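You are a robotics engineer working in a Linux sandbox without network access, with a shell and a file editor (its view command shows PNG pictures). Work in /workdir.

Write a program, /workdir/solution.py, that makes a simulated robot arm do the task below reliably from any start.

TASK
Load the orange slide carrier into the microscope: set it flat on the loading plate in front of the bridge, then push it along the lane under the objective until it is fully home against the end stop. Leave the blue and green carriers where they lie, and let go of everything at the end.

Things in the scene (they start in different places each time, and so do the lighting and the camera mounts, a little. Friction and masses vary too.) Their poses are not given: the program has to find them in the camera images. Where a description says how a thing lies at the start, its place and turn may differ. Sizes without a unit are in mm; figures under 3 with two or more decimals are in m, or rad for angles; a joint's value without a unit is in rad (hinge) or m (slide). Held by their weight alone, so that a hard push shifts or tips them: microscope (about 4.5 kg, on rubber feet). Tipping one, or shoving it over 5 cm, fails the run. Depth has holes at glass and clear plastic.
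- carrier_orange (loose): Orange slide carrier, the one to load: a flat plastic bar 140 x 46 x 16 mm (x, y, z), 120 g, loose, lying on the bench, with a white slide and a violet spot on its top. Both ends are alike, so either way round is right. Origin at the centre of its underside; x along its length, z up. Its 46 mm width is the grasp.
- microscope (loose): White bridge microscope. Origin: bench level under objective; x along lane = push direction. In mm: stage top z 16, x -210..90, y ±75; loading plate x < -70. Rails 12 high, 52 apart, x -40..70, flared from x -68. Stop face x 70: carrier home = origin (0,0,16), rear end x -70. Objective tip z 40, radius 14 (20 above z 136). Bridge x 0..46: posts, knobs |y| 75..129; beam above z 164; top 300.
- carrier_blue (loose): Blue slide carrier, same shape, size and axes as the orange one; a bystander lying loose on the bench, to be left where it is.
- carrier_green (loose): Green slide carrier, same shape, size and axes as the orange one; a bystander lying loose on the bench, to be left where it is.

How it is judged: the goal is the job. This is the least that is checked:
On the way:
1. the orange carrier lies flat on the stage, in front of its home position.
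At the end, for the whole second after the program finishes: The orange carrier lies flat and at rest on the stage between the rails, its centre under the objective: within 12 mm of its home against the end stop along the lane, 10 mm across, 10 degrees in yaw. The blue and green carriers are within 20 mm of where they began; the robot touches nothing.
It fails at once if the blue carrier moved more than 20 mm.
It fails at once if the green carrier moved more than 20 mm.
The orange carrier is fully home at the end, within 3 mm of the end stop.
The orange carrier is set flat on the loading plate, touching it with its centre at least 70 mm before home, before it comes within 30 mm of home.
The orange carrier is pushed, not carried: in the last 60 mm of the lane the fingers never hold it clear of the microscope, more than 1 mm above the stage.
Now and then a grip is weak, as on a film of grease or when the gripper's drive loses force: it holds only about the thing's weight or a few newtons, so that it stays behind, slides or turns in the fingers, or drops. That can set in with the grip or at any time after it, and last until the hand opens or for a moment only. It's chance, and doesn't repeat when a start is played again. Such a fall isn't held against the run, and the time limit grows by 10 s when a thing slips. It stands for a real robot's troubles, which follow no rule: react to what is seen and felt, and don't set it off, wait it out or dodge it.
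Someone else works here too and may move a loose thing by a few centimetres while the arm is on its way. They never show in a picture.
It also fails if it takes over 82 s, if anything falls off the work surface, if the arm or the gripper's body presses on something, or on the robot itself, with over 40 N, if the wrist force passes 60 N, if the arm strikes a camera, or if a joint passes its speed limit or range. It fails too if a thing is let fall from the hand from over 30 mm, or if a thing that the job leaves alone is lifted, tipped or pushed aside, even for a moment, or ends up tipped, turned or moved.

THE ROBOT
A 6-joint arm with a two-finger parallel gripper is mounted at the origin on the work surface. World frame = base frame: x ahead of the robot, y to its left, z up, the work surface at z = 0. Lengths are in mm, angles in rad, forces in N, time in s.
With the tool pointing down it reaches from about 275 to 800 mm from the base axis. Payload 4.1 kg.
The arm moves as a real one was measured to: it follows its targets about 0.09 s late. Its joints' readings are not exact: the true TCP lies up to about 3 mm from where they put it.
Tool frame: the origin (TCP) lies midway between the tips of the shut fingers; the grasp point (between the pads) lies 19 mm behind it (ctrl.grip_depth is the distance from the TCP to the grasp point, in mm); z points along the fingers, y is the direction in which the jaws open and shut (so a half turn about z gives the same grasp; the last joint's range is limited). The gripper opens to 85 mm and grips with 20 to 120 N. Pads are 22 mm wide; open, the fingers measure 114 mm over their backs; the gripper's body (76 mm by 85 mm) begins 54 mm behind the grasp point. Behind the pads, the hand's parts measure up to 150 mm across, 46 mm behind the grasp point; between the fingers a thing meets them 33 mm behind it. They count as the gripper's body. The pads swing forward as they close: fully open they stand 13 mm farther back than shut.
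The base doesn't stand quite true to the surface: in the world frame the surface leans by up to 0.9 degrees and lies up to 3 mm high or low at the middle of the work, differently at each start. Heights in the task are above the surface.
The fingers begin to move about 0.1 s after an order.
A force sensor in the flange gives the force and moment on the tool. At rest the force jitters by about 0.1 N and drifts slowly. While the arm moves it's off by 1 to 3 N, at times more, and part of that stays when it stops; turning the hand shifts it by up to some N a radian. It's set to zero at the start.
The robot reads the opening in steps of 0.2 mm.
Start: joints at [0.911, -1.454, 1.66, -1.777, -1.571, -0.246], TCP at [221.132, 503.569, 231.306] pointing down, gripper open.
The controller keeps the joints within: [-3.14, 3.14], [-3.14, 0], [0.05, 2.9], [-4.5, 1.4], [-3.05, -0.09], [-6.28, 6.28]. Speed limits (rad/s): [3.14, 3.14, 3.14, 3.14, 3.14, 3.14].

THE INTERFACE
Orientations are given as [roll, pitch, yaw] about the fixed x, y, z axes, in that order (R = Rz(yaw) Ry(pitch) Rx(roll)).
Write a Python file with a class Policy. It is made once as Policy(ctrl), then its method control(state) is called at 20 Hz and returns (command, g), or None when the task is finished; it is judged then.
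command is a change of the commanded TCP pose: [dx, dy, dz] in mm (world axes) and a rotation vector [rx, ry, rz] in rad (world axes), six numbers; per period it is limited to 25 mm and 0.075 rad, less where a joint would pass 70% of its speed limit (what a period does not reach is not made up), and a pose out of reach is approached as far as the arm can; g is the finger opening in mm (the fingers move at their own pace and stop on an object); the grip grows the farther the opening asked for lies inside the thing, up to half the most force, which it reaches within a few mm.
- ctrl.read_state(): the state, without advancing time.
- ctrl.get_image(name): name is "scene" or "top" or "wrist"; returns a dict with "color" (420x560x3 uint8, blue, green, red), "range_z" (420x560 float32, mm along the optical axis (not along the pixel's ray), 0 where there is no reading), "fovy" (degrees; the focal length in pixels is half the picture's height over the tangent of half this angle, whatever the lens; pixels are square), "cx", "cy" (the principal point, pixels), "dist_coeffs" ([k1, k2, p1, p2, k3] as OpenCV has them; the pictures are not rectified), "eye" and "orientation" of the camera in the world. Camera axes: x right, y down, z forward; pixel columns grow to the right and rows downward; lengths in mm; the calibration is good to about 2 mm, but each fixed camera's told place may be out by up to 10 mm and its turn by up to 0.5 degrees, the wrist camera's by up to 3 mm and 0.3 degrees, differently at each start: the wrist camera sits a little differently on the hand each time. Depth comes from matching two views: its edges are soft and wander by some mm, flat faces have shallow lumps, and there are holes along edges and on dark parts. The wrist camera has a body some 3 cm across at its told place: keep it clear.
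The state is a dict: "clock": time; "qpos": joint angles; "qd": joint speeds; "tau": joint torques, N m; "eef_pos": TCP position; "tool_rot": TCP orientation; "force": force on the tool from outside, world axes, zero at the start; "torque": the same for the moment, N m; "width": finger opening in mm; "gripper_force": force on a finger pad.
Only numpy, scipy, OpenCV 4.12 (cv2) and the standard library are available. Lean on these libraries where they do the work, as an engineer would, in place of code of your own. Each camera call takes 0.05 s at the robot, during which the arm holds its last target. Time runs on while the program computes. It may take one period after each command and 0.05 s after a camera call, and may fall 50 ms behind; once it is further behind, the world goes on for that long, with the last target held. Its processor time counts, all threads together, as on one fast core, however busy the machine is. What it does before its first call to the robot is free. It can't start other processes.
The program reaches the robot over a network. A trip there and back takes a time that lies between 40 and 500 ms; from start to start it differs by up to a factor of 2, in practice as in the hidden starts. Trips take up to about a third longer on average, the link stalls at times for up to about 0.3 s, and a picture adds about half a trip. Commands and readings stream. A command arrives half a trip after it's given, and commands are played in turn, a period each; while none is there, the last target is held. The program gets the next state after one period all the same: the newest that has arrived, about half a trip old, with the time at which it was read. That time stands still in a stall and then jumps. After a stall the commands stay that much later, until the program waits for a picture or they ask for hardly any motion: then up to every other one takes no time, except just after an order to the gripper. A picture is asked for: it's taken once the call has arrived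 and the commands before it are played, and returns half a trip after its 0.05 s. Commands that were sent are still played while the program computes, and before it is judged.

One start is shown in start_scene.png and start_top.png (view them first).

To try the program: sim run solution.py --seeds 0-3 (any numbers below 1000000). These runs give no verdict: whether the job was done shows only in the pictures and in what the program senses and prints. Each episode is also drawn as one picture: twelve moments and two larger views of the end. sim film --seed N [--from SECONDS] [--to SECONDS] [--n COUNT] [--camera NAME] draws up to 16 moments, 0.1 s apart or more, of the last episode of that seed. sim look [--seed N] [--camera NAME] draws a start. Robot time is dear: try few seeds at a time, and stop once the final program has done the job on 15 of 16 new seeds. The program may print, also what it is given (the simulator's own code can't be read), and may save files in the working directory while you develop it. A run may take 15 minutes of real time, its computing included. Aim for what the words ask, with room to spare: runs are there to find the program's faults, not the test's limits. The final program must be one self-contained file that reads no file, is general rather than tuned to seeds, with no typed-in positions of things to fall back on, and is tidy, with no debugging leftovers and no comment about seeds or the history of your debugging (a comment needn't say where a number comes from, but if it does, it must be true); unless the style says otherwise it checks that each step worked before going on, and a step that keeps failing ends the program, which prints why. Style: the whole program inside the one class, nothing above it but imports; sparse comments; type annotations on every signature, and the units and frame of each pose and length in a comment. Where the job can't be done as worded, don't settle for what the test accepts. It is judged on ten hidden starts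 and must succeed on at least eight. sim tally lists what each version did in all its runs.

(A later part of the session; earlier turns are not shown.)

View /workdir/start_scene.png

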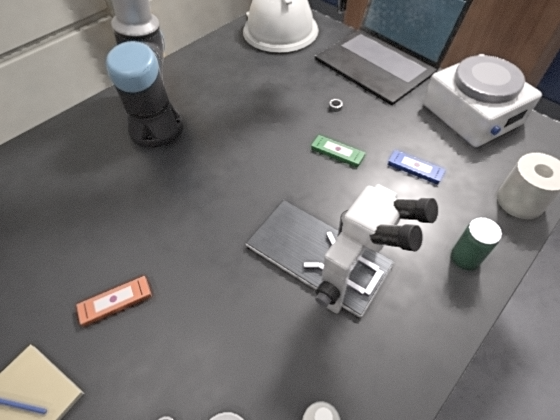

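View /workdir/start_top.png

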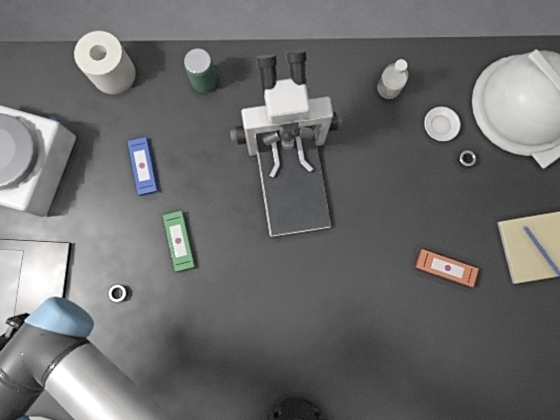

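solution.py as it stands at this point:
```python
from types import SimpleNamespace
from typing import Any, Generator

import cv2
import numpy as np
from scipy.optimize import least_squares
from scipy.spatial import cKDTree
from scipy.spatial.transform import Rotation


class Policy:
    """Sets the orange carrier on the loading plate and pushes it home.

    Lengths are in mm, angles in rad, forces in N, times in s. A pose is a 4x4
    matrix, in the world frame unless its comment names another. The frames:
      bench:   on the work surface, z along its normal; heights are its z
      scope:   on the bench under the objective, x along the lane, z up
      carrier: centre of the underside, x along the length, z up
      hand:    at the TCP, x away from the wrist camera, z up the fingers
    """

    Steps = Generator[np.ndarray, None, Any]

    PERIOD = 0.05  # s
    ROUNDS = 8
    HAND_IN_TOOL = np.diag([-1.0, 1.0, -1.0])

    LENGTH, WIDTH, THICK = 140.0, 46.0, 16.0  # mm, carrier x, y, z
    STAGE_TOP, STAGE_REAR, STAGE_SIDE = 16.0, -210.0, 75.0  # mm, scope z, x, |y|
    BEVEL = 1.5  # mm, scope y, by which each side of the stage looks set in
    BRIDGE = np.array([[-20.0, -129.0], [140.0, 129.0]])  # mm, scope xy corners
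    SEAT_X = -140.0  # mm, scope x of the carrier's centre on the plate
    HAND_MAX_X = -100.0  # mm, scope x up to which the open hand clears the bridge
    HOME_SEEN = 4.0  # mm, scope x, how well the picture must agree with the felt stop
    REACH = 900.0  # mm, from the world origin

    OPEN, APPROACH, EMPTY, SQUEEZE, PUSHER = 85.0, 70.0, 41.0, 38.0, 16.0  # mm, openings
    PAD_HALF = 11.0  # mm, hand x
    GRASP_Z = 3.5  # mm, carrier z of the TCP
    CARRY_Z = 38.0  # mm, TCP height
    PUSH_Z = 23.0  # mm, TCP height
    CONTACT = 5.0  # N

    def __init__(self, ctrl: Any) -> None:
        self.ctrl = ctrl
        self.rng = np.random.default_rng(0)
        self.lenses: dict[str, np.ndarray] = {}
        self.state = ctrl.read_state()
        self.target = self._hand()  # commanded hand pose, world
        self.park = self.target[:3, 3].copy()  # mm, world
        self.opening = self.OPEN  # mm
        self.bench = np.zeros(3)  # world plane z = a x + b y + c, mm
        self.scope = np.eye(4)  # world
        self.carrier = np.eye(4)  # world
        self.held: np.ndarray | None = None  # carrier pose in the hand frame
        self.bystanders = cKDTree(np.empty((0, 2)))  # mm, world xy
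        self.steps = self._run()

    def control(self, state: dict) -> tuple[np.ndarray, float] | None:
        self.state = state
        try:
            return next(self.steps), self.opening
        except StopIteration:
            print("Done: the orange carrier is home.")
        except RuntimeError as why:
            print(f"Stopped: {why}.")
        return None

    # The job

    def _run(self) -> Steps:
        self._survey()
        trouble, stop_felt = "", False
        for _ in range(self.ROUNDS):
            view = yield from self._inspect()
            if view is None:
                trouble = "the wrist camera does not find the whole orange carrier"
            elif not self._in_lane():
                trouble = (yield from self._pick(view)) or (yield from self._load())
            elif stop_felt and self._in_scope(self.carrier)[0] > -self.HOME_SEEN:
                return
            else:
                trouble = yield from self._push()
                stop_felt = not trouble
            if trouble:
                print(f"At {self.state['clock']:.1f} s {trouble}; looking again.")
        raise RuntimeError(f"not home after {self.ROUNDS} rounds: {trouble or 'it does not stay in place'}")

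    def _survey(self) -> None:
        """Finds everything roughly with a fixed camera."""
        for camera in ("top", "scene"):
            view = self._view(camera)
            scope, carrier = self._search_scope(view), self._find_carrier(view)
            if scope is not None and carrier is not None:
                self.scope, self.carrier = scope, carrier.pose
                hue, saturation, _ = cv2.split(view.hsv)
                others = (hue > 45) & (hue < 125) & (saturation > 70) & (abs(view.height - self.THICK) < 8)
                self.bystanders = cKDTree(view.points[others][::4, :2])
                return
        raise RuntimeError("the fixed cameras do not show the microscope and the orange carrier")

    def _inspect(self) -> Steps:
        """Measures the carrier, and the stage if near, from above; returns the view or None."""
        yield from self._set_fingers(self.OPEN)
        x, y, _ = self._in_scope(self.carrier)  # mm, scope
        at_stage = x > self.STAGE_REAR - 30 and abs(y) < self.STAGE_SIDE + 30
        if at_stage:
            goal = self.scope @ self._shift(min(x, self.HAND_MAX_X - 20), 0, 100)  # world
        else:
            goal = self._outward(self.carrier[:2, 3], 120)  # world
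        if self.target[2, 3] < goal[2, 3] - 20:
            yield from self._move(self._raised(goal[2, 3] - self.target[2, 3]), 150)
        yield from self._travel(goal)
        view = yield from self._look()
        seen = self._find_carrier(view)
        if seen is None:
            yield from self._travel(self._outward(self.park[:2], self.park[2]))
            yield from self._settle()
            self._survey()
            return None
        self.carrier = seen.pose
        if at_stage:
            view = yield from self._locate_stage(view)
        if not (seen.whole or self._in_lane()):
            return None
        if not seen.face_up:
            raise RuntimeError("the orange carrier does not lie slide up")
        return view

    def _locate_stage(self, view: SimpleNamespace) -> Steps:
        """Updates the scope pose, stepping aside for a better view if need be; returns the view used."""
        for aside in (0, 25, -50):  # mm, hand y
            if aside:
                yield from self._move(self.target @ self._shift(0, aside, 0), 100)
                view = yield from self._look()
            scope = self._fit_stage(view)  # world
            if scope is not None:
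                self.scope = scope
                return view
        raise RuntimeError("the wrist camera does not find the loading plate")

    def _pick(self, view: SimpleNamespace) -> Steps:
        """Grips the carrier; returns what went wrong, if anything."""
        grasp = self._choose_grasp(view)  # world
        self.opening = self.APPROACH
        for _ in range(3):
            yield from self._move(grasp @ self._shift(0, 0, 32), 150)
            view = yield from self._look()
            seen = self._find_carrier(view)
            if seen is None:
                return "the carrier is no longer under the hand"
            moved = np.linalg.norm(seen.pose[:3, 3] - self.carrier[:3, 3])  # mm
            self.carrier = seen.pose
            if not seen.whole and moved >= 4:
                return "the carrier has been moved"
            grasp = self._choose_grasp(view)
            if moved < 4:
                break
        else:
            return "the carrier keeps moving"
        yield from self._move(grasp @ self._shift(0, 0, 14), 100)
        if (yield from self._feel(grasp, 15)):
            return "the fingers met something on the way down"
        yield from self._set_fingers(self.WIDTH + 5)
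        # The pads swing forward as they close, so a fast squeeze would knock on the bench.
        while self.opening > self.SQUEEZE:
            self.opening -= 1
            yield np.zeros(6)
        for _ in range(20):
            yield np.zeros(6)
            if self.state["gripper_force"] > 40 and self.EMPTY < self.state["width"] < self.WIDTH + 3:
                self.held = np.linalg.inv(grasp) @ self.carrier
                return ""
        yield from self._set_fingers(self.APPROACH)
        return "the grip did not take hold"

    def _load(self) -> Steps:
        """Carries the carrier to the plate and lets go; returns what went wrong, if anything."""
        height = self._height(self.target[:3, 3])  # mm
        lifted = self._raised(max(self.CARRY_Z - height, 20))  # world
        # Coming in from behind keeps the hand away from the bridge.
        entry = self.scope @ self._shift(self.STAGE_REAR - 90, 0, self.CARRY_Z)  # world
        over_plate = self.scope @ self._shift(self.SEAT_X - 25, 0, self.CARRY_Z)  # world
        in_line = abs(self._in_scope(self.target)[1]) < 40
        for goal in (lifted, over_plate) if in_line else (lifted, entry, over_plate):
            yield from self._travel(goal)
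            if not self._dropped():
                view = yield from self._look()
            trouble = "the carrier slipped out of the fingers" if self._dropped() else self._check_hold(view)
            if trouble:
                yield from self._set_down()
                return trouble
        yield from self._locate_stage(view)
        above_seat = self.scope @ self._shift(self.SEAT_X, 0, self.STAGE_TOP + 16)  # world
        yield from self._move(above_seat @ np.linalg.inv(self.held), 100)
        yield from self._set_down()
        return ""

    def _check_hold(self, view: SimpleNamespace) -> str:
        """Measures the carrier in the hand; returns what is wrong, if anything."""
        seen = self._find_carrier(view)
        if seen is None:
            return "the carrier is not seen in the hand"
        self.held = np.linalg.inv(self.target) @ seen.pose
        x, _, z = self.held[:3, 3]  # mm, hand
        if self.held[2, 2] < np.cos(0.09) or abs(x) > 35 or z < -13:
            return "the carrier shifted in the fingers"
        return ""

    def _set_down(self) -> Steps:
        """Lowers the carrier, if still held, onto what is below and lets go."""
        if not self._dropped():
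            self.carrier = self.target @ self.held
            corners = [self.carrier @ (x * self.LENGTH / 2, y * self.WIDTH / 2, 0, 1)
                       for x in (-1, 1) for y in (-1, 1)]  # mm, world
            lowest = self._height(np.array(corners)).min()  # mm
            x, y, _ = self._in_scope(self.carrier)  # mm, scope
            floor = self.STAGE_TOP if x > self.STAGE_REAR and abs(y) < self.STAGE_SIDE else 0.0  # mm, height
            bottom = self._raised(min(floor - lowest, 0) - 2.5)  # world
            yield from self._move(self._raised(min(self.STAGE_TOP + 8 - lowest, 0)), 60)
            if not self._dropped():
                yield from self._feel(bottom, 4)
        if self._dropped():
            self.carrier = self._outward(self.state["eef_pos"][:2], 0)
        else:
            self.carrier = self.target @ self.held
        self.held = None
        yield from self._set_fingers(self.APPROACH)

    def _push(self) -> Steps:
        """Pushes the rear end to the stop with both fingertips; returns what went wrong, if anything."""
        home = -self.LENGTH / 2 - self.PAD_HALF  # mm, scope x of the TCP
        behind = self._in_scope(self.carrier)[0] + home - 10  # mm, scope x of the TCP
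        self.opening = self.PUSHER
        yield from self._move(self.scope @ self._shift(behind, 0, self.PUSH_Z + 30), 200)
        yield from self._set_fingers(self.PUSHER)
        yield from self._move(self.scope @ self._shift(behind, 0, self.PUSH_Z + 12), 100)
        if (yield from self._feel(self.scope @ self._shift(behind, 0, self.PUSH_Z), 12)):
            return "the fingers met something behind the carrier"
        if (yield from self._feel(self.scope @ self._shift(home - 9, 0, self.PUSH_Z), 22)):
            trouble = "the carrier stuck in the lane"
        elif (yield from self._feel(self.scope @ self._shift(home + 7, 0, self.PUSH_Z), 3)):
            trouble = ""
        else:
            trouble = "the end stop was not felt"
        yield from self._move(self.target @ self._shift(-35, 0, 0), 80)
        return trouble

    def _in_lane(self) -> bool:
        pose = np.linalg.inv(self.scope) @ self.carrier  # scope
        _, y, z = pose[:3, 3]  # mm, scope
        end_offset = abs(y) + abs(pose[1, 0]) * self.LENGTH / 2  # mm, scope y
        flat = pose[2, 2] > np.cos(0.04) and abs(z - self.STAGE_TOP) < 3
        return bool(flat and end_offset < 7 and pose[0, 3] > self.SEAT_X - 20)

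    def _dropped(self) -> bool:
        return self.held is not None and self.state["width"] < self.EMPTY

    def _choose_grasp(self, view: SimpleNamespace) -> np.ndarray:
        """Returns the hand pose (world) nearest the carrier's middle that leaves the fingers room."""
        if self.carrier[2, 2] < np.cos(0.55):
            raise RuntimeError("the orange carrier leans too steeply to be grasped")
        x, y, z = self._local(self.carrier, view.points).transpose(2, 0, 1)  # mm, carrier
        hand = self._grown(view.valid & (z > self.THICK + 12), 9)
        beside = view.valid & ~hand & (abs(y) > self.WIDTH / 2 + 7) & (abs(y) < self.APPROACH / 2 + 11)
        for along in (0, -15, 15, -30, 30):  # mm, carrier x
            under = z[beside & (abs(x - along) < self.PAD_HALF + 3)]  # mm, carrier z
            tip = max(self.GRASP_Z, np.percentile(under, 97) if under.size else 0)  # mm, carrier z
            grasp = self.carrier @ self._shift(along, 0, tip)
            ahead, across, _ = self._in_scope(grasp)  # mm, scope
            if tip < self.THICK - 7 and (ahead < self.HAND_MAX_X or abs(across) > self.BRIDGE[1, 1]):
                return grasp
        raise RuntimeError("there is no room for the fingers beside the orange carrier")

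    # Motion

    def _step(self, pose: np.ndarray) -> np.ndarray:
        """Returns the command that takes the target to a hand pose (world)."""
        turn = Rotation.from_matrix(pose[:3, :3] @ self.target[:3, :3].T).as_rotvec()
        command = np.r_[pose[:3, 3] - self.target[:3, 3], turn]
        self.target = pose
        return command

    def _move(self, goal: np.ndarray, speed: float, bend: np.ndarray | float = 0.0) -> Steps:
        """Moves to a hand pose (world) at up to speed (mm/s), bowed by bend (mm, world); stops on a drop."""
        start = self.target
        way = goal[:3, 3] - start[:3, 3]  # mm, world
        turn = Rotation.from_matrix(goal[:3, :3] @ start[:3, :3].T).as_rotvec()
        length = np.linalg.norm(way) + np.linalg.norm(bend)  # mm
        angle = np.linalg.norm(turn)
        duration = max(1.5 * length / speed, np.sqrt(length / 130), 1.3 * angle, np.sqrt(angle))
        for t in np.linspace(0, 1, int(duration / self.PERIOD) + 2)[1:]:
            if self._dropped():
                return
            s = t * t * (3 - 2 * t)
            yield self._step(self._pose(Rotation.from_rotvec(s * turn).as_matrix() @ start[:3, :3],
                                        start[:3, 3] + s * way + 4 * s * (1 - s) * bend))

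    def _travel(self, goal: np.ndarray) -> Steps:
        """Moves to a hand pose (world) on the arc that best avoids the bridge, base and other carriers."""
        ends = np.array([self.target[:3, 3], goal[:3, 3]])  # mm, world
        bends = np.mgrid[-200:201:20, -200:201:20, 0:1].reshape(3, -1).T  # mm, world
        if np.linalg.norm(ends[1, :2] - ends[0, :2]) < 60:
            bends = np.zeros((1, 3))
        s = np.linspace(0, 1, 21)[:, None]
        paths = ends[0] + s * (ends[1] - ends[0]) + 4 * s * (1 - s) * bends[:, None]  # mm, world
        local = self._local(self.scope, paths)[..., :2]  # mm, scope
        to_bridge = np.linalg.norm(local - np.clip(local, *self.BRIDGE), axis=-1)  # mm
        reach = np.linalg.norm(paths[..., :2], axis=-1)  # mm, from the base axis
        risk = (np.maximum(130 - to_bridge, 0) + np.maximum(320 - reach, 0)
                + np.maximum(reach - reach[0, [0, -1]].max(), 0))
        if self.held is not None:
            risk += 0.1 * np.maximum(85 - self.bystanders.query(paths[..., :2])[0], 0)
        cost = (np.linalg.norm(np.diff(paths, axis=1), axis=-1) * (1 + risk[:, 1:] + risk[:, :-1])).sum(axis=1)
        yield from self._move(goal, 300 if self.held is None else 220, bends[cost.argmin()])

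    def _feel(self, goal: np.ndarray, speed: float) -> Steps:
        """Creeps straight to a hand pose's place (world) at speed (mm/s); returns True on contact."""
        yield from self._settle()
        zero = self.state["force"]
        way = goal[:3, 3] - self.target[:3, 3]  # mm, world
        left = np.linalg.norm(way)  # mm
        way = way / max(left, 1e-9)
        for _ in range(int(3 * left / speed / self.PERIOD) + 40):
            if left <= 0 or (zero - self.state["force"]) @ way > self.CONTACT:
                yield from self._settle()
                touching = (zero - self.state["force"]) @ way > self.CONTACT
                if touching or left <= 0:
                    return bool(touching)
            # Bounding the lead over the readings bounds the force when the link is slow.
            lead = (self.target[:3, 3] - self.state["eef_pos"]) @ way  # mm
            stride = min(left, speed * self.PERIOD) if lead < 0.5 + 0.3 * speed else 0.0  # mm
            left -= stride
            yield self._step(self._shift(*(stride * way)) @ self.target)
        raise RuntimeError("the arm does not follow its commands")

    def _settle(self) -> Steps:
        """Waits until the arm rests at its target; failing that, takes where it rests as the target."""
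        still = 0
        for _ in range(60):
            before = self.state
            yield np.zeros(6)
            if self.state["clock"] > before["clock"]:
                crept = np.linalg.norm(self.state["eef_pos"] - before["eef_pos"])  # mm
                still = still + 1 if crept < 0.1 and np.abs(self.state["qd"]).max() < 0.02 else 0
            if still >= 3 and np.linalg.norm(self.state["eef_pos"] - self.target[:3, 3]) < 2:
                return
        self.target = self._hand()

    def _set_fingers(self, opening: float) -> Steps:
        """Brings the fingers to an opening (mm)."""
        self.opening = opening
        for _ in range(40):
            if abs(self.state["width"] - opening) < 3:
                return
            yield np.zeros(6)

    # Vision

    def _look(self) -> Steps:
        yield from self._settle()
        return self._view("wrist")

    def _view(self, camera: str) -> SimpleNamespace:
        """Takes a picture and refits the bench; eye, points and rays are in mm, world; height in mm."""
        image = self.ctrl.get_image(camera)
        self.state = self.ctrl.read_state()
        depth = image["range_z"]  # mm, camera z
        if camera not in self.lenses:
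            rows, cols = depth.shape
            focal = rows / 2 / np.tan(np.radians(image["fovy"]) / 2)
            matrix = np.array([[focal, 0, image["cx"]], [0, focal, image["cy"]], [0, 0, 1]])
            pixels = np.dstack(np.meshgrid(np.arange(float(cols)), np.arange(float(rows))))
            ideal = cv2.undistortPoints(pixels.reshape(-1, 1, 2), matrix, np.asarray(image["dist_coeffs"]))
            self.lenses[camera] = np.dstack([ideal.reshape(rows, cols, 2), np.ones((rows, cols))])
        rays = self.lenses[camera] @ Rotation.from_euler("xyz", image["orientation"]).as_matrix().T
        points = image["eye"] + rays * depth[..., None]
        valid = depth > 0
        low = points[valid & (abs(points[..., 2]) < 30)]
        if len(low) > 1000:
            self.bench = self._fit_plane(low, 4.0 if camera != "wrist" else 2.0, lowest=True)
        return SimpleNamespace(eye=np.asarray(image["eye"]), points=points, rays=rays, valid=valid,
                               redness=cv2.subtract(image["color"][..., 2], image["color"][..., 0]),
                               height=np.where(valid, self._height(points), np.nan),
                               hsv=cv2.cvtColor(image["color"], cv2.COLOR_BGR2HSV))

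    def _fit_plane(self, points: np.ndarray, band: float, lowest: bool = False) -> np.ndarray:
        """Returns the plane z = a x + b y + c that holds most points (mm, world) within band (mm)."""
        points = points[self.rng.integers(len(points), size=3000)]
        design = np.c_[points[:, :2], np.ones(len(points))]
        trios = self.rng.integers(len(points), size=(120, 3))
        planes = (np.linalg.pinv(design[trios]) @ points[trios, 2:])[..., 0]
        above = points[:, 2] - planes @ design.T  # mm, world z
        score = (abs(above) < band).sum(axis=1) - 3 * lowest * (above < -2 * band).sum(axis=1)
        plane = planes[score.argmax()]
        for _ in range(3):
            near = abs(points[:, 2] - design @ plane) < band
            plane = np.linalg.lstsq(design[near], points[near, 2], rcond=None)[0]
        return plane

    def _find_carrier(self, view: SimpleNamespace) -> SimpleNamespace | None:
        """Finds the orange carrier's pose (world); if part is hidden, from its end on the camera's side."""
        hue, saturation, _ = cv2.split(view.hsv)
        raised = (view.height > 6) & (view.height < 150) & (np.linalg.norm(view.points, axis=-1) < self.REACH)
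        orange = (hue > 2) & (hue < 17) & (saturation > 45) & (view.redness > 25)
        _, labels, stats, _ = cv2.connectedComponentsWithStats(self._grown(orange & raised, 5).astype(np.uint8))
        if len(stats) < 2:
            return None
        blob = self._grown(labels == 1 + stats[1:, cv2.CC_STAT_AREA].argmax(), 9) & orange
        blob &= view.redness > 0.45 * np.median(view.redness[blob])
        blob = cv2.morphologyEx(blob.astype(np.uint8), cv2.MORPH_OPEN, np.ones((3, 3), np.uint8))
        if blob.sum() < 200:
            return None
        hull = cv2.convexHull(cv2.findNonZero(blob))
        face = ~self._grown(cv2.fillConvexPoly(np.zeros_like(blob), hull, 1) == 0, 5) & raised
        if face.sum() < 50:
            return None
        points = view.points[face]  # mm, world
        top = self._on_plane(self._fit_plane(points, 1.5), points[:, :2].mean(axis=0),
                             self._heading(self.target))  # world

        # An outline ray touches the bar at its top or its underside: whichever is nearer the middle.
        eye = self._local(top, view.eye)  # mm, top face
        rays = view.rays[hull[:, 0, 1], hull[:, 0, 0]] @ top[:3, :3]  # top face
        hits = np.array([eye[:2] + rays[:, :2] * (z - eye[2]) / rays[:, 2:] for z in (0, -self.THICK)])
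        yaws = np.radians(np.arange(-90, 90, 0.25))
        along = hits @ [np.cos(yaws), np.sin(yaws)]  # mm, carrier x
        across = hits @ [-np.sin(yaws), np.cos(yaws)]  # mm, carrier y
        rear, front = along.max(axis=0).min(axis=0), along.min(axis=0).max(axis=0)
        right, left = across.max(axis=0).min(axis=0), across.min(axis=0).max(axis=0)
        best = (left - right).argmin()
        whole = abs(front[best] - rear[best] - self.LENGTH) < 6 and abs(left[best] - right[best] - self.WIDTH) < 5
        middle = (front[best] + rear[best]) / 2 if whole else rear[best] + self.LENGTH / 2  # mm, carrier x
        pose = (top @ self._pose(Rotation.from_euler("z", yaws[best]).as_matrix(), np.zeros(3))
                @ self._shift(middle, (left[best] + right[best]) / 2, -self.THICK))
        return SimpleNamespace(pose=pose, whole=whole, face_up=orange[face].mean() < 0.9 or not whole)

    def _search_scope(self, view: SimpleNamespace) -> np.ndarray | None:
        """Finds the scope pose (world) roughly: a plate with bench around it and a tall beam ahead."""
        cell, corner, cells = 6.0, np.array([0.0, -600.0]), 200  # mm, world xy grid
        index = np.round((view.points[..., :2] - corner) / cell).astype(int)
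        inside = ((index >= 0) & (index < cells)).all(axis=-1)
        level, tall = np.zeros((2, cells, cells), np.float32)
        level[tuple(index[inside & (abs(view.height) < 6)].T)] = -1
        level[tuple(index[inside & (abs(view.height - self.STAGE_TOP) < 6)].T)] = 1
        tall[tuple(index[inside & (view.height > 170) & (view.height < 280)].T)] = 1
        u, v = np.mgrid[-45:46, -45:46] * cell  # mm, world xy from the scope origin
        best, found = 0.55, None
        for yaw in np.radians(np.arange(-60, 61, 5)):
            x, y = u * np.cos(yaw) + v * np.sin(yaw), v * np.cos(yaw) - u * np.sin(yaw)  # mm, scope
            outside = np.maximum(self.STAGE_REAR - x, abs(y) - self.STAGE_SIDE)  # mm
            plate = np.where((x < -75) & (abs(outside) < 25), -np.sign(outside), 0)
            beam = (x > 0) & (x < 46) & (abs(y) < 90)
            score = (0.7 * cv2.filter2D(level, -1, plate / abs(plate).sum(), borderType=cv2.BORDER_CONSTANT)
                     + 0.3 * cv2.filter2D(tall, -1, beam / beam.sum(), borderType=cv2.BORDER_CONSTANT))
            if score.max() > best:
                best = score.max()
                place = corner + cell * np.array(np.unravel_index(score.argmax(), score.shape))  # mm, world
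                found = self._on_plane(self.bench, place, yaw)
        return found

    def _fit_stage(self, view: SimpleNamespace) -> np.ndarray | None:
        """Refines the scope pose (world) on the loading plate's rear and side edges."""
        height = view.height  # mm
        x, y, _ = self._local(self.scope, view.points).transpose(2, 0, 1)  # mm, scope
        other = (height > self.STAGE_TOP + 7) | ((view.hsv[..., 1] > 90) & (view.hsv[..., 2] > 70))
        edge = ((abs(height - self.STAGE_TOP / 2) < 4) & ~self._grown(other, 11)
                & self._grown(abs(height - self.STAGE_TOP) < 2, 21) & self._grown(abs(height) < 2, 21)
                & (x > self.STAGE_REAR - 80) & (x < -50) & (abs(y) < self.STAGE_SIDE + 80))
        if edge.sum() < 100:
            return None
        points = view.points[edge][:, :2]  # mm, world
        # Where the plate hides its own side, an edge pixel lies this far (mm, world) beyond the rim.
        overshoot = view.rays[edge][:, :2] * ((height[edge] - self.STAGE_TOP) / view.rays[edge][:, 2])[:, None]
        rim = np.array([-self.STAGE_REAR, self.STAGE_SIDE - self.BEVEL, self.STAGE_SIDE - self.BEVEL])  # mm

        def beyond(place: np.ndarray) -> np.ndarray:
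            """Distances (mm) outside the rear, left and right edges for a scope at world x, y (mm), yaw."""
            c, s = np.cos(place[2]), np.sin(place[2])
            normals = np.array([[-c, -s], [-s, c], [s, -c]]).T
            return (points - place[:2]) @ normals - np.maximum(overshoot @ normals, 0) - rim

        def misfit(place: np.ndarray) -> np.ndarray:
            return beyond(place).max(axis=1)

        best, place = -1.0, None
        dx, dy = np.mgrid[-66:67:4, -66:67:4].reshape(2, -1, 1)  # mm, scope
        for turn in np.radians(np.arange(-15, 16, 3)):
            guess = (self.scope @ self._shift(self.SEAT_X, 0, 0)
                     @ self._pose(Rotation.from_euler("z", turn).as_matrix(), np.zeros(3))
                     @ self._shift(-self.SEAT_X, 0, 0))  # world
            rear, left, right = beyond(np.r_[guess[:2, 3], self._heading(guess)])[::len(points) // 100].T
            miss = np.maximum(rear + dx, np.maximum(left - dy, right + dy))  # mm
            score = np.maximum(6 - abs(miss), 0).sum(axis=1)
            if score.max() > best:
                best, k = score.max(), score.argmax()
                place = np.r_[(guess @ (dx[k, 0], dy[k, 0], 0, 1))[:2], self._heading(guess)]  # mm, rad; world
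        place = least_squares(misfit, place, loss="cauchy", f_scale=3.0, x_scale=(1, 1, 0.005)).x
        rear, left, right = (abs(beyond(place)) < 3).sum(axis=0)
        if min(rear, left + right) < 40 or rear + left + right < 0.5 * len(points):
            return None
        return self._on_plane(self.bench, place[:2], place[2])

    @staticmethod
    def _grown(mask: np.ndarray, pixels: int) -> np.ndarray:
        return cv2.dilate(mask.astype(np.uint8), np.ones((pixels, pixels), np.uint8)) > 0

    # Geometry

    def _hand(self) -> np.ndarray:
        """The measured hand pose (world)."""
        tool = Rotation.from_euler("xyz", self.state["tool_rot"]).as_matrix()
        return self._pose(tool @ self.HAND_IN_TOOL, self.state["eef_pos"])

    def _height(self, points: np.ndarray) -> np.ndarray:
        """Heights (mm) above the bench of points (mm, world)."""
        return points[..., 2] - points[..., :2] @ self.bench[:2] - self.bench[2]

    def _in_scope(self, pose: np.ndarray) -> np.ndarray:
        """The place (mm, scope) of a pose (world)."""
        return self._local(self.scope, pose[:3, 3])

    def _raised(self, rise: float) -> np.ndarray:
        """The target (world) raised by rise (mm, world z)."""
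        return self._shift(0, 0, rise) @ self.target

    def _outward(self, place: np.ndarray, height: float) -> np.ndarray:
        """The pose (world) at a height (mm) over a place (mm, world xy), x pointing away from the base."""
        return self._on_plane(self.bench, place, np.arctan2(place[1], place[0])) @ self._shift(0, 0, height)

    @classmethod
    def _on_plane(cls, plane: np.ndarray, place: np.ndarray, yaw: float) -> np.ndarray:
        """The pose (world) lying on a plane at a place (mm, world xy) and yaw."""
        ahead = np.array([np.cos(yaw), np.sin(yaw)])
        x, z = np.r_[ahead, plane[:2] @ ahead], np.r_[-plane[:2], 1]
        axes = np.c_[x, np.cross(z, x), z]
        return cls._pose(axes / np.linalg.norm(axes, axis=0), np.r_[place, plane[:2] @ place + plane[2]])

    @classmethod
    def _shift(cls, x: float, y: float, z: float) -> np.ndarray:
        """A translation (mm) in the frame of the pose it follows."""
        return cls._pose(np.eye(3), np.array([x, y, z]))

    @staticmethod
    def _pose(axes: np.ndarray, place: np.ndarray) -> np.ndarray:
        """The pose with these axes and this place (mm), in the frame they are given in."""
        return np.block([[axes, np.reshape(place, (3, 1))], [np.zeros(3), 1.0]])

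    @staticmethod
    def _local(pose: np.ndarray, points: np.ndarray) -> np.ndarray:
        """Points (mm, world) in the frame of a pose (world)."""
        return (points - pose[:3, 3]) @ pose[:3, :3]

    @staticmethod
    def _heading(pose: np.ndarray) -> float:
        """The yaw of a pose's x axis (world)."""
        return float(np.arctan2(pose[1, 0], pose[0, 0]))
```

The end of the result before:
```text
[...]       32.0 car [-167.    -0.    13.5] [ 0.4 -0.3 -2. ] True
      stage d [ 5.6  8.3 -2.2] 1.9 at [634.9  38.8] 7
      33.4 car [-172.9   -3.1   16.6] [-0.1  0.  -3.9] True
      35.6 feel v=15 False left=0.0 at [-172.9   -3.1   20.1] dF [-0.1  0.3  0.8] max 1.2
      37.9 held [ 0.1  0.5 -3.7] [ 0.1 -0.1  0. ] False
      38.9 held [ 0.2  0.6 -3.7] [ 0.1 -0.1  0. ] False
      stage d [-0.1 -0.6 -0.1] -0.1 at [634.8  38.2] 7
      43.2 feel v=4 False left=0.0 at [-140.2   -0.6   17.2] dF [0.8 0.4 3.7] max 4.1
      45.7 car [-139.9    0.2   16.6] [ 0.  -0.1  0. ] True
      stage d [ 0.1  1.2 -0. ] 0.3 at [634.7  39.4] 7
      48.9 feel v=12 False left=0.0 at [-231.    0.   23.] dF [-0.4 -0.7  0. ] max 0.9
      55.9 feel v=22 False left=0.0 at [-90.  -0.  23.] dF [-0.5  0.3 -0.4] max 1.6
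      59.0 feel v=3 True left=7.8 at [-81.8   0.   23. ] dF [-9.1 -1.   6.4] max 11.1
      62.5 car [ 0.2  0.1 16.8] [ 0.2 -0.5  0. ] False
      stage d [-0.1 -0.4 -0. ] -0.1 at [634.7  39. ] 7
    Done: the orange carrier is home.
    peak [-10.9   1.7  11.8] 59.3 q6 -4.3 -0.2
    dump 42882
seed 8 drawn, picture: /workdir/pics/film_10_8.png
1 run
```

```bash
cd /workdir; python3 - <<'E'
s=open('solution.py').read()
def rep(a,b):
    global s
    assert s.count(a)==1,a
    s=s.replace(a,b)
rep('''        entry = self.scope @ self._shift(self.STAGE_REAR - 90, 0, self.CARRY_Z)  # world
''','''        entry_x = max(self.STAGE_REAR - 90, self.NEAREST - np.linalg.norm(self.scope[:2, 3]))  # mm, scope
        entry = self.scope @ self._shift(entry_x, 0, self.CARRY_Z)  # world
''')
rep("    REACH = 900.0  # mm, from the world origin\n","    NEAREST, FARTHEST = 340.0, 900.0  # mm, from the world origin, limits of the work\n")
rep("< self.REACH)","< self.FARTHEST)")
rep("np.maximum(320 - reach, 0)","np.maximum(self.NEAREST - reach, 0)")
rep("end_offset < 7","end_offset < 9")
rep('''            print("Done: the orange carrier is home.")
''','''            x, y, _ = self._in_scope(self.carrier)  # mm, scope
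            print(f"Done: end stop felt; carrier seen {x:+.1f} mm along and {y:+.1f} mm across from home.")
''')
rep('''for z in (0, -self.THICK)])
''','''
                         for z in (0, -self.THICK)])  # mm, top face xy
''')
s=s.replace("/ rays[:, 2:] \n","/ rays[:, 2:]\n")
rep("along.min(axis=0).max(axis=0)\n","along.min(axis=0).max(axis=0)  # mm, carrier x\n")
rep("across.min(axis=0).max(axis=0)\n","across.min(axis=0).max(axis=0)  # mm, carrier y\n")
rep("/ 2, -self.THICK))\n","/ 2, -self.THICK))  # world\n")
rep("            grasp = self.carrier @ self._shift(along, 0, tip)\n","            grasp = self.carrier @ self._shift(along, 0, tip)  # world\n")
rep("        start = self.target\n","        start = self.target  # world\n")
rep("self._search_scope(view), self._find_carrier(view)\n","self._search_scope(view), self._find_carrier(view)  # world\n")
rep('''        points = image["eye"] + rays * depth[..., None]
''','''        points = image["eye"] + rays * depth[..., None]  # mm, world
''')
rep("< 30)]\n","< 30)]  # mm, world\n")
rep('''      bench:   on the work surface, z along its normal; heights are its z
''','')
rep('''    matrix, in the world frame unless its comment names another. The frames:''','''    matrix, in the world frame unless its comment names another. A height is
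    measured from the bench. The other frames:''')
open('solution.py','w').write(s)
E
sed -n 1,250p solution.py; awk 'length>115' solution.py; sim run solution.py --seeds 100-103
```

```text
from types import SimpleNamespace
from typing import Any, Generator

import cv2
import numpy as np
from scipy.optimize import least_squares
from scipy.spatial import cKDTree
from scipy.spatial.transform import Rotation


class Policy:
    """Sets the orange carrier on the loading plate and pushes it home.

    Lengths are in mm, angles in rad, forces in N, times in s. A pose is a 4x4
    matrix, in the world frame unless its comment names another. A height is
    measured from the bench. The other frames:
      scope:   on the bench under the objective, x along the lane, z up
      carrier: centre of the underside, x along the length, z up
      hand:    at the TCP, x away from the wrist camera, z up the fingers
    """

    Steps = Generator[np.ndarray, None, Any]

    PERIOD = 0.05  # s
    ROUNDS = 8
    HAND_IN_TOOL = np.diag([-1.0, 1.0, -1.0])

    LENGTH, WIDTH, THICK = 140.0, 46.0, 16.0  # mm, carrier x, y, z
    STAGE_TOP, STAGE_REAR, STAGE_SIDE = 16.0, -210.0, 75.0  # mm, scope z, x, |y|
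    BEVEL = 1.5  # mm, scope y, by which each side of the stage looks set in
    BRIDGE = np.array([[-20.0, -129.0], [140.0, 129.0]])  # mm, scope xy corners
    SEAT_X = -140.0  # mm, scope x of the carrier's centre on the plate
    HAND_MAX_X = -100.0  # mm, scope x up to which the open hand clears the bridge
    HOME_SEEN = 4.0  # mm, scope x, how well the picture must agree with the felt stop
    NEAREST, FARTHEST = 340.0, 900.0  # mm, from the world origin, limits of the work

    OPEN, APPROACH, EMPTY, SQUEEZE, PUSHER = 85.0, 70.0, 41.0, 38.0, 16.0  # mm, openings
    PAD_HALF = 11.0  # mm, hand x
    GRASP_Z = 3.5  # mm, carrier z of the TCP
    CARRY_Z = 38.0  # mm, TCP height
    PUSH_Z = 23.0  # mm, TCP height
    CONTACT = 5.0  # N

    def __init__(self, ctrl: Any) -> None:
        self.ctrl = ctrl
        self.rng = np.random.default_rng(0)
        self.lenses: dict[str, np.ndarray] = {}
        self.state = ctrl.read_state()
        self.target = self._hand()  # commanded hand pose, world
        self.park = self.target[:3, 3].copy()  # mm, world
        self.opening = self.OPEN  # mm
        self.bench = np.zeros(3)  # world plane z = a x + b y + c, mm
        self.scope = np.eye(4)  # world
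        self.carrier = np.eye(4)  # world
        self.held: np.ndarray | None = None  # carrier pose in the hand frame
        self.bystanders = cKDTree(np.empty((0, 2)))  # mm, world xy
        self.steps = self._run()

    def control(self, state: dict) -> tuple[np.ndarray, float] | None:
        self.state = state
        try:
            return next(self.steps), self.opening
        except StopIteration:
            x, y, _ = self._in_scope(self.carrier)  # mm, scope
            print(f"Done: end stop felt; carrier seen {x:+.1f} mm along and {y:+.1f} mm across from home.")
        except RuntimeError as why:
            print(f"Stopped: {why}.")
        return None

    # The job

    def _run(self) -> Steps:
        self._survey()
        trouble, stop_felt = "", False
        for _ in range(self.ROUNDS):
            view = yield from self._inspect()
            if view is None:
                trouble = "the wrist camera does not find the whole orange carrier"
            elif not self._in_lane():
                trouble = (yield from self._pick(view)) or (yield from self._load())
            elif stop_felt and self._in_scope(self.carrier)[0] > -self.HOME_SEEN:
                return
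            else:
                trouble = yield from self._push()
                stop_felt = not trouble
            if trouble:
                print(f"At {self.state['clock']:.1f} s {trouble}; looking again.")
        raise RuntimeError(f"not home after {self.ROUNDS} rounds: {trouble or 'it does not stay in place'}")

    def _survey(self) -> None:
        """Finds everything roughly with a fixed camera."""
        for camera in ("top", "scene"):
            view = self._view(camera)
            scope, carrier = self._search_scope(view), self._find_carrier(view)  # world
            if scope is not None and carrier is not None:
                self.scope, self.carrier = scope, carrier.pose
                hue, saturation, _ = cv2.split(view.hsv)
                others = (hue > 45) & (hue < 125) & (saturation > 70) & (abs(view.height - self.THICK) < 8)
                self.bystanders = cKDTree(view.points[others][::4, :2])
                return
        raise RuntimeError("the fixed cameras do not show the microscope and the orange carrier")

    def _inspect(self) -> Steps:
        """Measures the carrier, and the stage if near, from above; returns the view or None."""
        yield from self._set_fingers(self.OPEN)
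        x, y, _ = self._in_scope(self.carrier)  # mm, scope
        at_stage = x > self.STAGE_REAR - 30 and abs(y) < self.STAGE_SIDE + 30
        if at_stage:
            goal = self.scope @ self._shift(min(x, self.HAND_MAX_X - 20), 0, 100)  # world
        else:
            goal = self._outward(self.carrier[:2, 3], 120)  # world
        if self.target[2, 3] < goal[2, 3] - 20:
            yield from self._move(self._raised(goal[2, 3] - self.target[2, 3]), 150)
        yield from self._travel(goal)
        view = yield from self._look()
        seen = self._find_carrier(view)
        if seen is None:
            yield from self._travel(self._outward(self.park[:2], self.park[2]))
            yield from self._settle()
            self._survey()
            return None
        self.carrier = seen.pose
        if at_stage:
            view = yield from self._locate_stage(view)
        if not (seen.whole or self._in_lane()):
            return None
        if not seen.face_up:
            raise RuntimeError("the orange carrier does not lie slide up")
        return view

    def _locate_stage(self, view: SimpleNamespace) -> Steps:
        """Updates the scope pose, stepping aside for a better view if need be; returns the view used."""
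        for aside in (0, 25, -50):  # mm, hand y
            if aside:
                yield from self._move(self.target @ self._shift(0, aside, 0), 100)
                view = yield from self._look()
            scope = self._fit_stage(view)  # world
            if scope is not None:
                self.scope = scope
                return view
        raise RuntimeError("the wrist camera does not find the loading plate")

    def _pick(self, view: SimpleNamespace) -> Steps:
        """Grips the carrier; returns what went wrong, if anything."""
        grasp = self._choose_grasp(view)  # world
        self.opening = self.APPROACH
        for _ in range(3):
            yield from self._move(grasp @ self._shift(0, 0, 32), 150)
            view = yield from self._look()
            seen = self._find_carrier(view)
            if seen is None:
                return "the carrier is no longer under the hand"
            moved = np.linalg.norm(seen.pose[:3, 3] - self.carrier[:3, 3])  # mm
            self.carrier = seen.pose
            if not seen.whole and moved >= 4:
                return "the carrier has been moved"
            grasp = self._choose_grasp(view)
            if moved < 4:
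                break
        else:
            return "the carrier keeps moving"
        yield from self._move(grasp @ self._shift(0, 0, 14), 100)
        if (yield from self._feel(grasp, 15)):
            return "the fingers met something on the way down"
        yield from self._set_fingers(self.WIDTH + 5)
        # The pads swing forward as they close, so a fast squeeze would knock on the bench.
        while self.opening > self.SQUEEZE:
            self.opening -= 1
            yield np.zeros(6)
        for _ in range(20):
            yield np.zeros(6)
            if self.state["gripper_force"] > 40 and self.EMPTY < self.state["width"] < self.WIDTH + 3:
                self.held = np.linalg.inv(grasp) @ self.carrier
                return ""
        yield from self._set_fingers(self.APPROACH)
        return "the grip did not take hold"

    def _load(self) -> Steps:
        """Carries the carrier to the plate and lets go; returns what went wrong, if anything."""
        height = self._height(self.target[:3, 3])  # mm
        lifted = self._raised(max(self.CARRY_Z - height, 20))  # world
        # Coming in from behind keeps the hand away from the bridge.
        entry_x = max(self.STAGE_REAR - 90, self.NEAREST - np.linalg.norm(self.scope[:2, 3]))  # mm, scope
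        entry = self.scope @ self._shift(entry_x, 0, self.CARRY_Z)  # world
        over_plate = self.scope @ self._shift(self.SEAT_X - 25, 0, self.CARRY_Z)  # world
        in_line = abs(self._in_scope(self.target)[1]) < 40
        for goal in (lifted, over_plate) if in_line else (lifted, entry, over_plate):
            yield from self._travel(goal)
            if not self._dropped():
                view = yield from self._look()
            trouble = "the carrier slipped out of the fingers" if self._dropped() else self._check_hold(view)
            if trouble:
                yield from self._set_down()
                return trouble
        yield from self._locate_stage(view)
        above_seat = self.scope @ self._shift(self.SEAT_X, 0, self.STAGE_TOP + 16)  # world
        yield from self._move(above_seat @ np.linalg.inv(self.held), 100)
        yield from self._set_down()
        return ""

    def _check_hold(self, view: SimpleNamespace) -> str:
        """Measures the carrier in the hand; returns what is wrong, if anything."""
        seen = self._find_carrier(view)
        if seen is None:
            return "the carrier is not seen in the hand"
        self.held = np.linalg.inv(self.target) @ seen.pose
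        x, _, z = self.held[:3, 3]  # mm, hand
        if self.held[2, 2] < np.cos(0.09) or abs(x) > 35 or z < -13:
            return "the carrier shifted in the fingers"
        return ""

    def _set_down(self) -> Steps:
        """Lowers the carrier, if still held, onto what is below and lets go."""
        if not self._dropped():
            self.carrier = self.target @ self.held
            corners = [self.carrier @ (x * self.LENGTH / 2, y * self.WIDTH / 2, 0, 1)
                       for x in (-1, 1) for y in (-1, 1)]  # mm, world
            lowest = self._height(np.array(corners)).min()  # mm
            x, y, _ = self._in_scope(self.carrier)  # mm, scope
            floor = self.STAGE_TOP if x > self.STAGE_REAR and abs(y) < self.STAGE_SIDE else 0.0  # mm, height
            bottom = self._raised(min(floor - lowest, 0) - 2.5)  # world
            yield from self._move(self._raised(min(self.STAGE_TOP + 8 - lowest, 0)), 60)
            if not self._dropped():
                yield from self._feel(bottom, 4)
        if self._dropped():
            self.carrier = self._outward(self.state["eef_pos"][:2], 0)
        else:
            self.carrier = self.target @ self.held
        self.held = None
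        yield from self._set_fingers(self.APPROACH)

    def _push(self) -> Steps:
        """Pushes the rear end to the stop with both fingertips; returns what went wrong, if anything."""
        home = -self.LENGTH / 2 - self.PAD_HALF  # mm, scope x of the TCP
        behind = self._in_scope(self.carrier)[0] + home - 10  # mm, scope x of the TCP
        self.opening = self.PUSHER
        yield from self._move(self.scope @ self._shift(behind, 0, self.PUSH_Z + 30), 200)
        yield from self._set_fingers(self.PUSHER)
        yield from self._move(self.scope @ self._shift(behind, 0, self.PUSH_Z + 12), 100)
        if (yield from self._feel(self.scope @ self._shift(behind, 0, self.PUSH_Z), 12)):
            return "the fingers met something behind the carrier"
        if (yield from self._feel(self.scope @ self._shift(home - 9, 0, self.PUSH_Z), 22)):
            trouble = "the carrier stuck in the lane"
        elif (yield from self._feel(self.scope @ self._shift(home + 7, 0, self.PUSH_Z), 3)):
            trouble = ""
        else:
            trouble = "the end stop was not felt"
        yield from self._move(self.target @ self._shift(-35, 0, 0), 80)
        return trouble

seed 100: ran (39.21 s, 0.19 s of it while the program computed)
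  peaks (forces smoothed over 0.04 s; joint_speed as a share of its limit): {'wrist_N': 16.84, 'joint_speed': 0.48}
  printed:
    Done: end stop felt; carrier seen -0.7 mm along and +1.0 mm across from home.
seed 101: ran (48.7 s, 0.26 s of it while the program computed)
  peaks (forces smoothed over 0.04 s; joint_speed as a share of its limit): {'wrist_N': 16.28, 'joint_speed': 0.42}
  printed:
    At 11.6 s the carrier slipped out of the fingers; looking again.
    Done: end stop felt; carrier seen -0.0 mm along and +1.4 mm across from home.
seed 102: ran (40.2 s, 0.26 s of it while the program computed)
  peaks (forces smoothed over 0.04 s; joint_speed as a share of its limit): {'wrist_N': 14.88, 'joint_speed': 0.45}; upsets: ['carrier_orange was moved 26 mm at 2.3 s']
  printed:
    Done: end stop felt; carrier seen +2.3 mm along and +1.7 mm across from home.
seed 103: ran (40.48 s, 0.25 s of it while the program computed)
  peaks (forces smoothed over 0.04 s; joint_speed as a share of its limit): {'wrist_N': 24.45, 'joint_speed': 0.41}; upsets: ['carrier_orange was moved 18 mm at 1.7 s']
  printed:
    Done: end stop felt; carrier seen -0.1 mm along and +1.6 mm across from home.
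seed 100 drawn, picture: /workdir/pics/film_14_100.png
seed 101 drawn, picture: /workdir/pics/film_14_101.png
seed 102 drawn, picture: /workdir/pics/film_14_102.png
seed 103 drawn, picture: /workdir/pics/film_14_103.png
4 run
```

View /workdir/pics/film_14_102.png

View /workdir/pics/film_14_101.png

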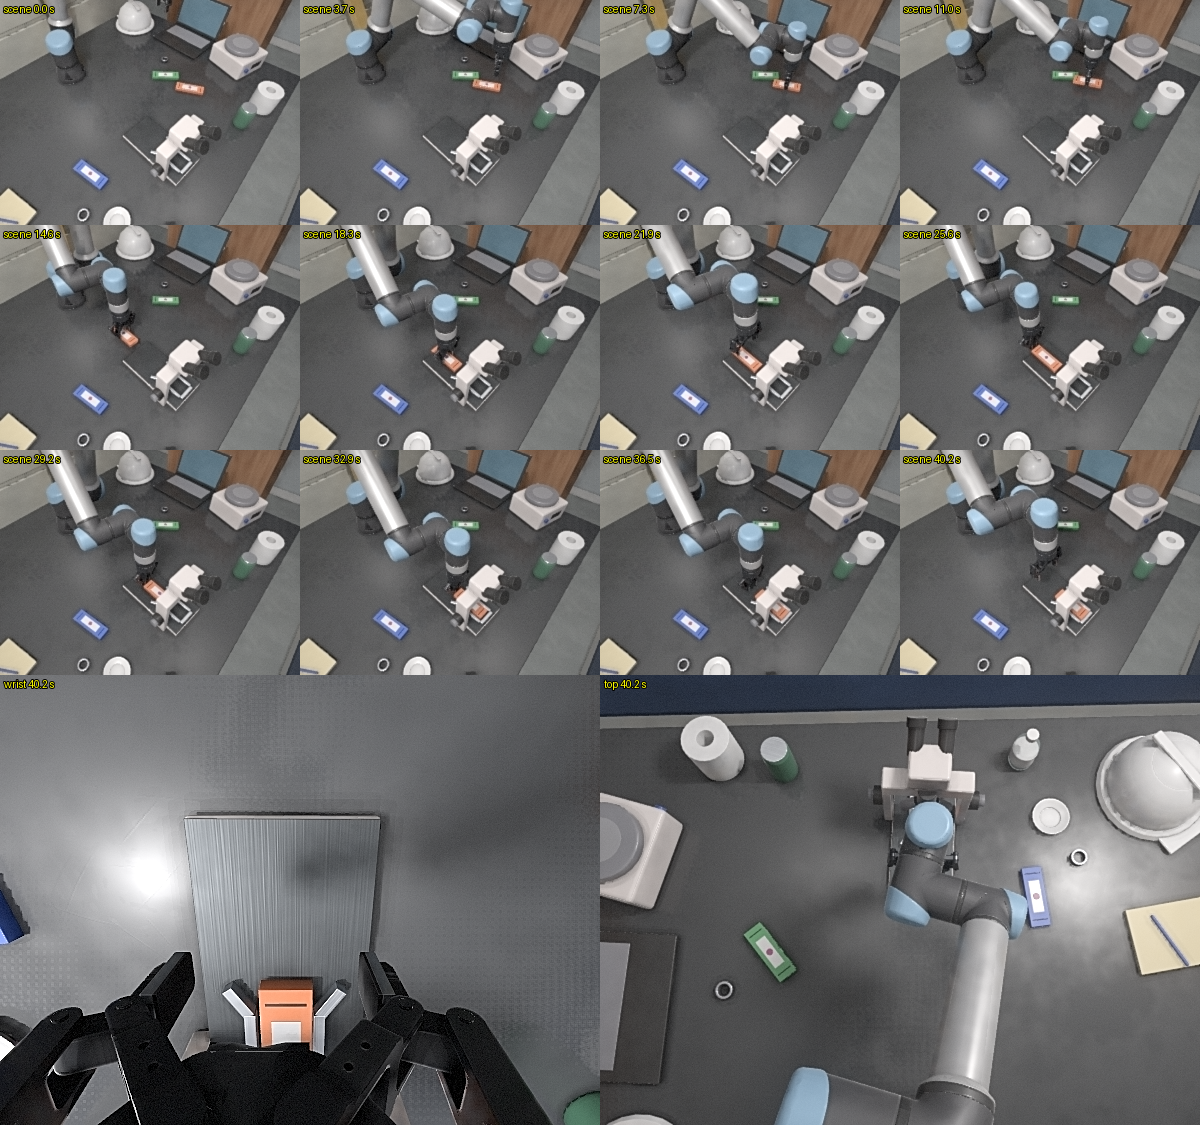

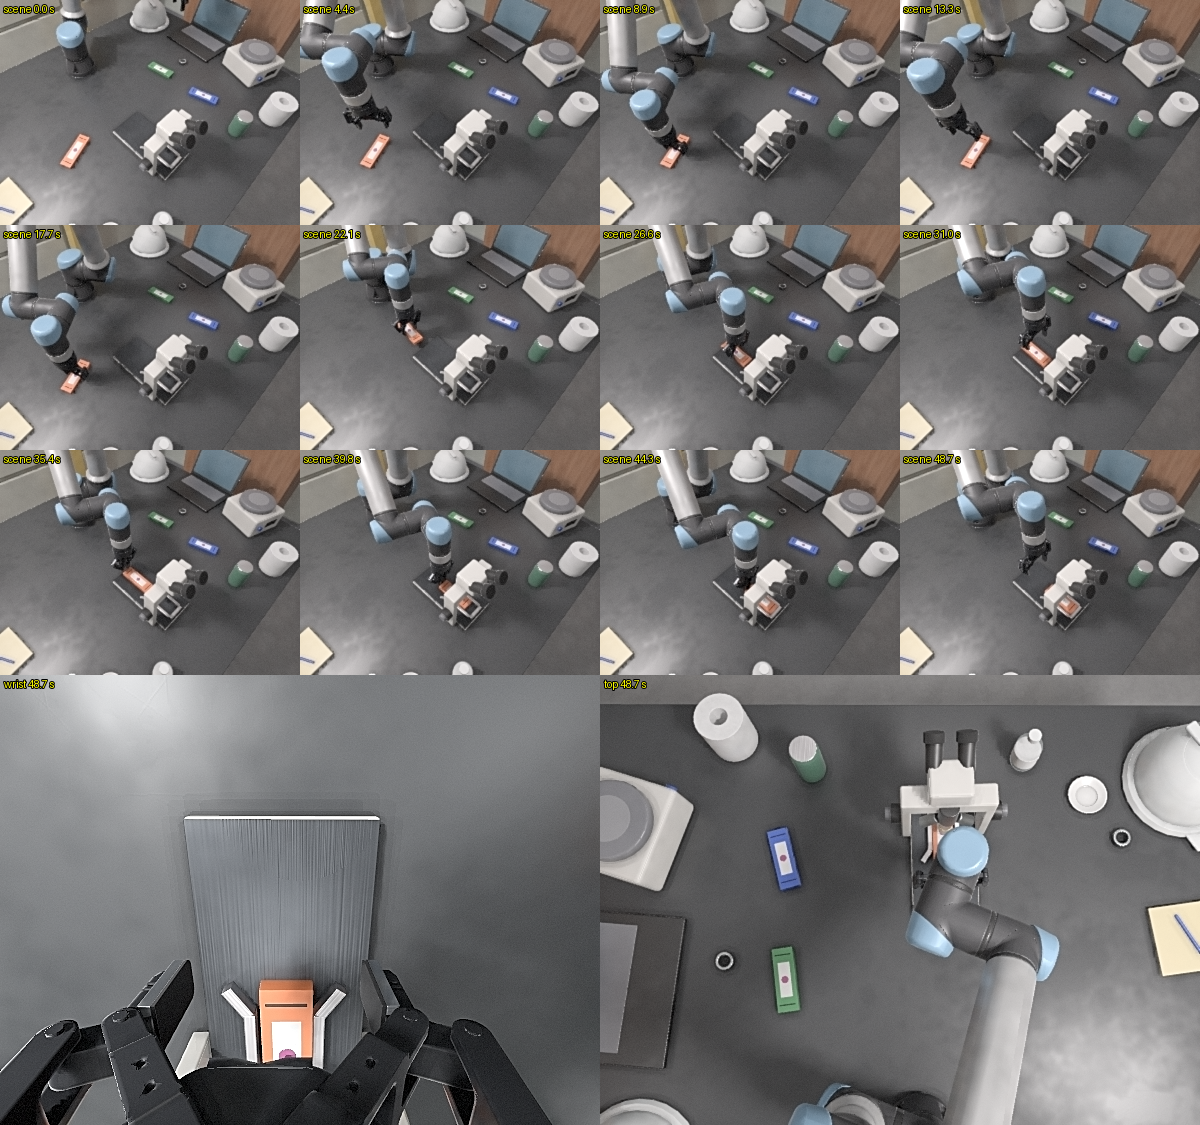

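```bash
cd /workdir; sed -i 's/- self.WIDTH) < 5/- self.WIDTH) < 8/; s/if not seen.whole and moved >= 4:/if not seen.whole and moved > 10:/; s/\[0\] + home - 10  #/[0] + home - 14  #/' solution.py; grep -nE "WIDTH\) < 8|moved > 10|home - 14" solution.py; sim run solution.py --seeds 200-207
```

```text
155:            if not seen.whole and moved > 10:
235:        behind = self._in_scope(self.carrier)[0] + home - 14  # mm, scope x of the TCP
435:        whole = abs(front[best] - rear[best] - self.LENGTH) < 6 and abs(left[best] - right[best] - self.WIDTH) < 8
seed 200: ran (41.98 s, 0.24 s of it while the program computed)
  peaks (forces smoothed over 0.04 s; joint_speed as a share of its limit): {'wrist_N': 19.46, 'joint_speed': 0.47}
  printed:
    Done: end stop felt; carrier seen +0.1 mm along and +2.4 mm across from home.
seed 201: ran (40.39 s, 0.23 s of it while the program computed)
  peaks (forces smoothed over 0.04 s; joint_speed as a share of its limit): {'wrist_N': 16.64, 'joint_speed': 0.49}
  printed:
    Done: end stop felt; carrier seen +0.1 mm along and -1.1 mm across from home.
seed 202: ran (38.72 s, 0.25 s of it while the program computed)
  peaks (forces smoothed over 0.04 s; joint_speed as a share of its limit): {'wrist_N': 17.2, 'joint_speed': 0.47}
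  printed:
    Done: end stop felt; carrier seen +0.7 mm along and +0.6 mm across from home.
seed 203: ran (43.27 s, 0.24 s of it while the program computed)
  peaks (forces smoothed over 0.04 s; joint_speed as a share of its limit): {'wrist_N': 19.0, 'joint_speed': 0.39}; upsets: ['carrier_orange was moved 23 mm at 4.4 s']
  printed:
    Done: end stop felt; carrier seen -1.0 mm along and +0.3 mm across from home.
seed 204: ran (39.31 s, 0.17 s of it while the program computed)
  peaks (forces smoothed over 0.04 s; joint_speed as a share of its limit): {'wrist_N': 16.83, 'joint_speed': 0.41}
  printed:
    Done: end stop felt; carrier seen +0.5 mm along and +1.1 mm across from home.
seed 205: ran (44.15 s, 0.17 s of it while the program computed)
  peaks (forces smoothed over 0.04 s; joint_speed as a share of its limit): {'wrist_N': 17.25, 'joint_speed': 0.5}; upsets: ['carrier_orange was moved 21 mm at 2.6 s']
  printed:
    At 38.9 s the wrist camera does not find the whole orange carrier; looking again.
    At 40.1 s the wrist camera does not find the whole orange carrier; looking again.
    At 40.8 s the wrist camera does not find the whole orange carrier; looking again.
    At 41.3 s the wrist camera does not find the whole orange carrier; looking again.
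    At 42.0 s the wrist camera does not find the whole orange carrier; looking again.
    At 42.8 s the wrist camera does not find the whole orange carrier; looking again.
    Stopped: not home after 8 rounds: the wrist camera does not find the whole orange carrier.
seed 206: ran (61.5 s, 0.23 s of it while the program computed)
  peaks (forces smoothed over 0.04 s; joint_speed as a share of its limit): {'wrist_N': 16.52, 'joint_speed': 0.46}; upsets: ['carrier_orange was moved 22 mm at 2.7 s']
  printed:
    At 11.0 s the carrier slipped out of the fingers; looking again.
    At 21.2 s the carrier slipped out of the fingers; looking again.
    Done: end stop felt; carrier seen -0.4 mm along and +0.8 mm across from home.
seed 207: ran (40.58 s, 0.23 s of it while the program computed)
  peaks (forces smoothed over 0.04 s; joint_speed as a share of its limit): {'wrist_N': 16.62, 'joint_speed': 0.41}; upsets: ['carrier_orange was moved 16 mm at 1.4 s']
  printed:
    Done: end stop felt; carrier seen +0.6 mm along and +0.4 mm across from home.
seed 200 drawn, picture: /workdir/pics/film_22_200.png
seed 201 drawn, picture: /workdir/pics/film_22_201.png
seed 202 drawn, picture: /workdir/pics/film_22_202.png
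seed 203 drawn, picture: /workdir/pics/film_22_203.png
seed 204 drawn, picture: /workdir/pics/film_22_204.png
seed 205 drawn, picture: /workdir/pics/film_22_205.png
seed 206 drawn, picture: /workdir/pics/film_22_206.png
seed 207 drawn, picture: /workdir/pics/film_22_207.png
8 run
```

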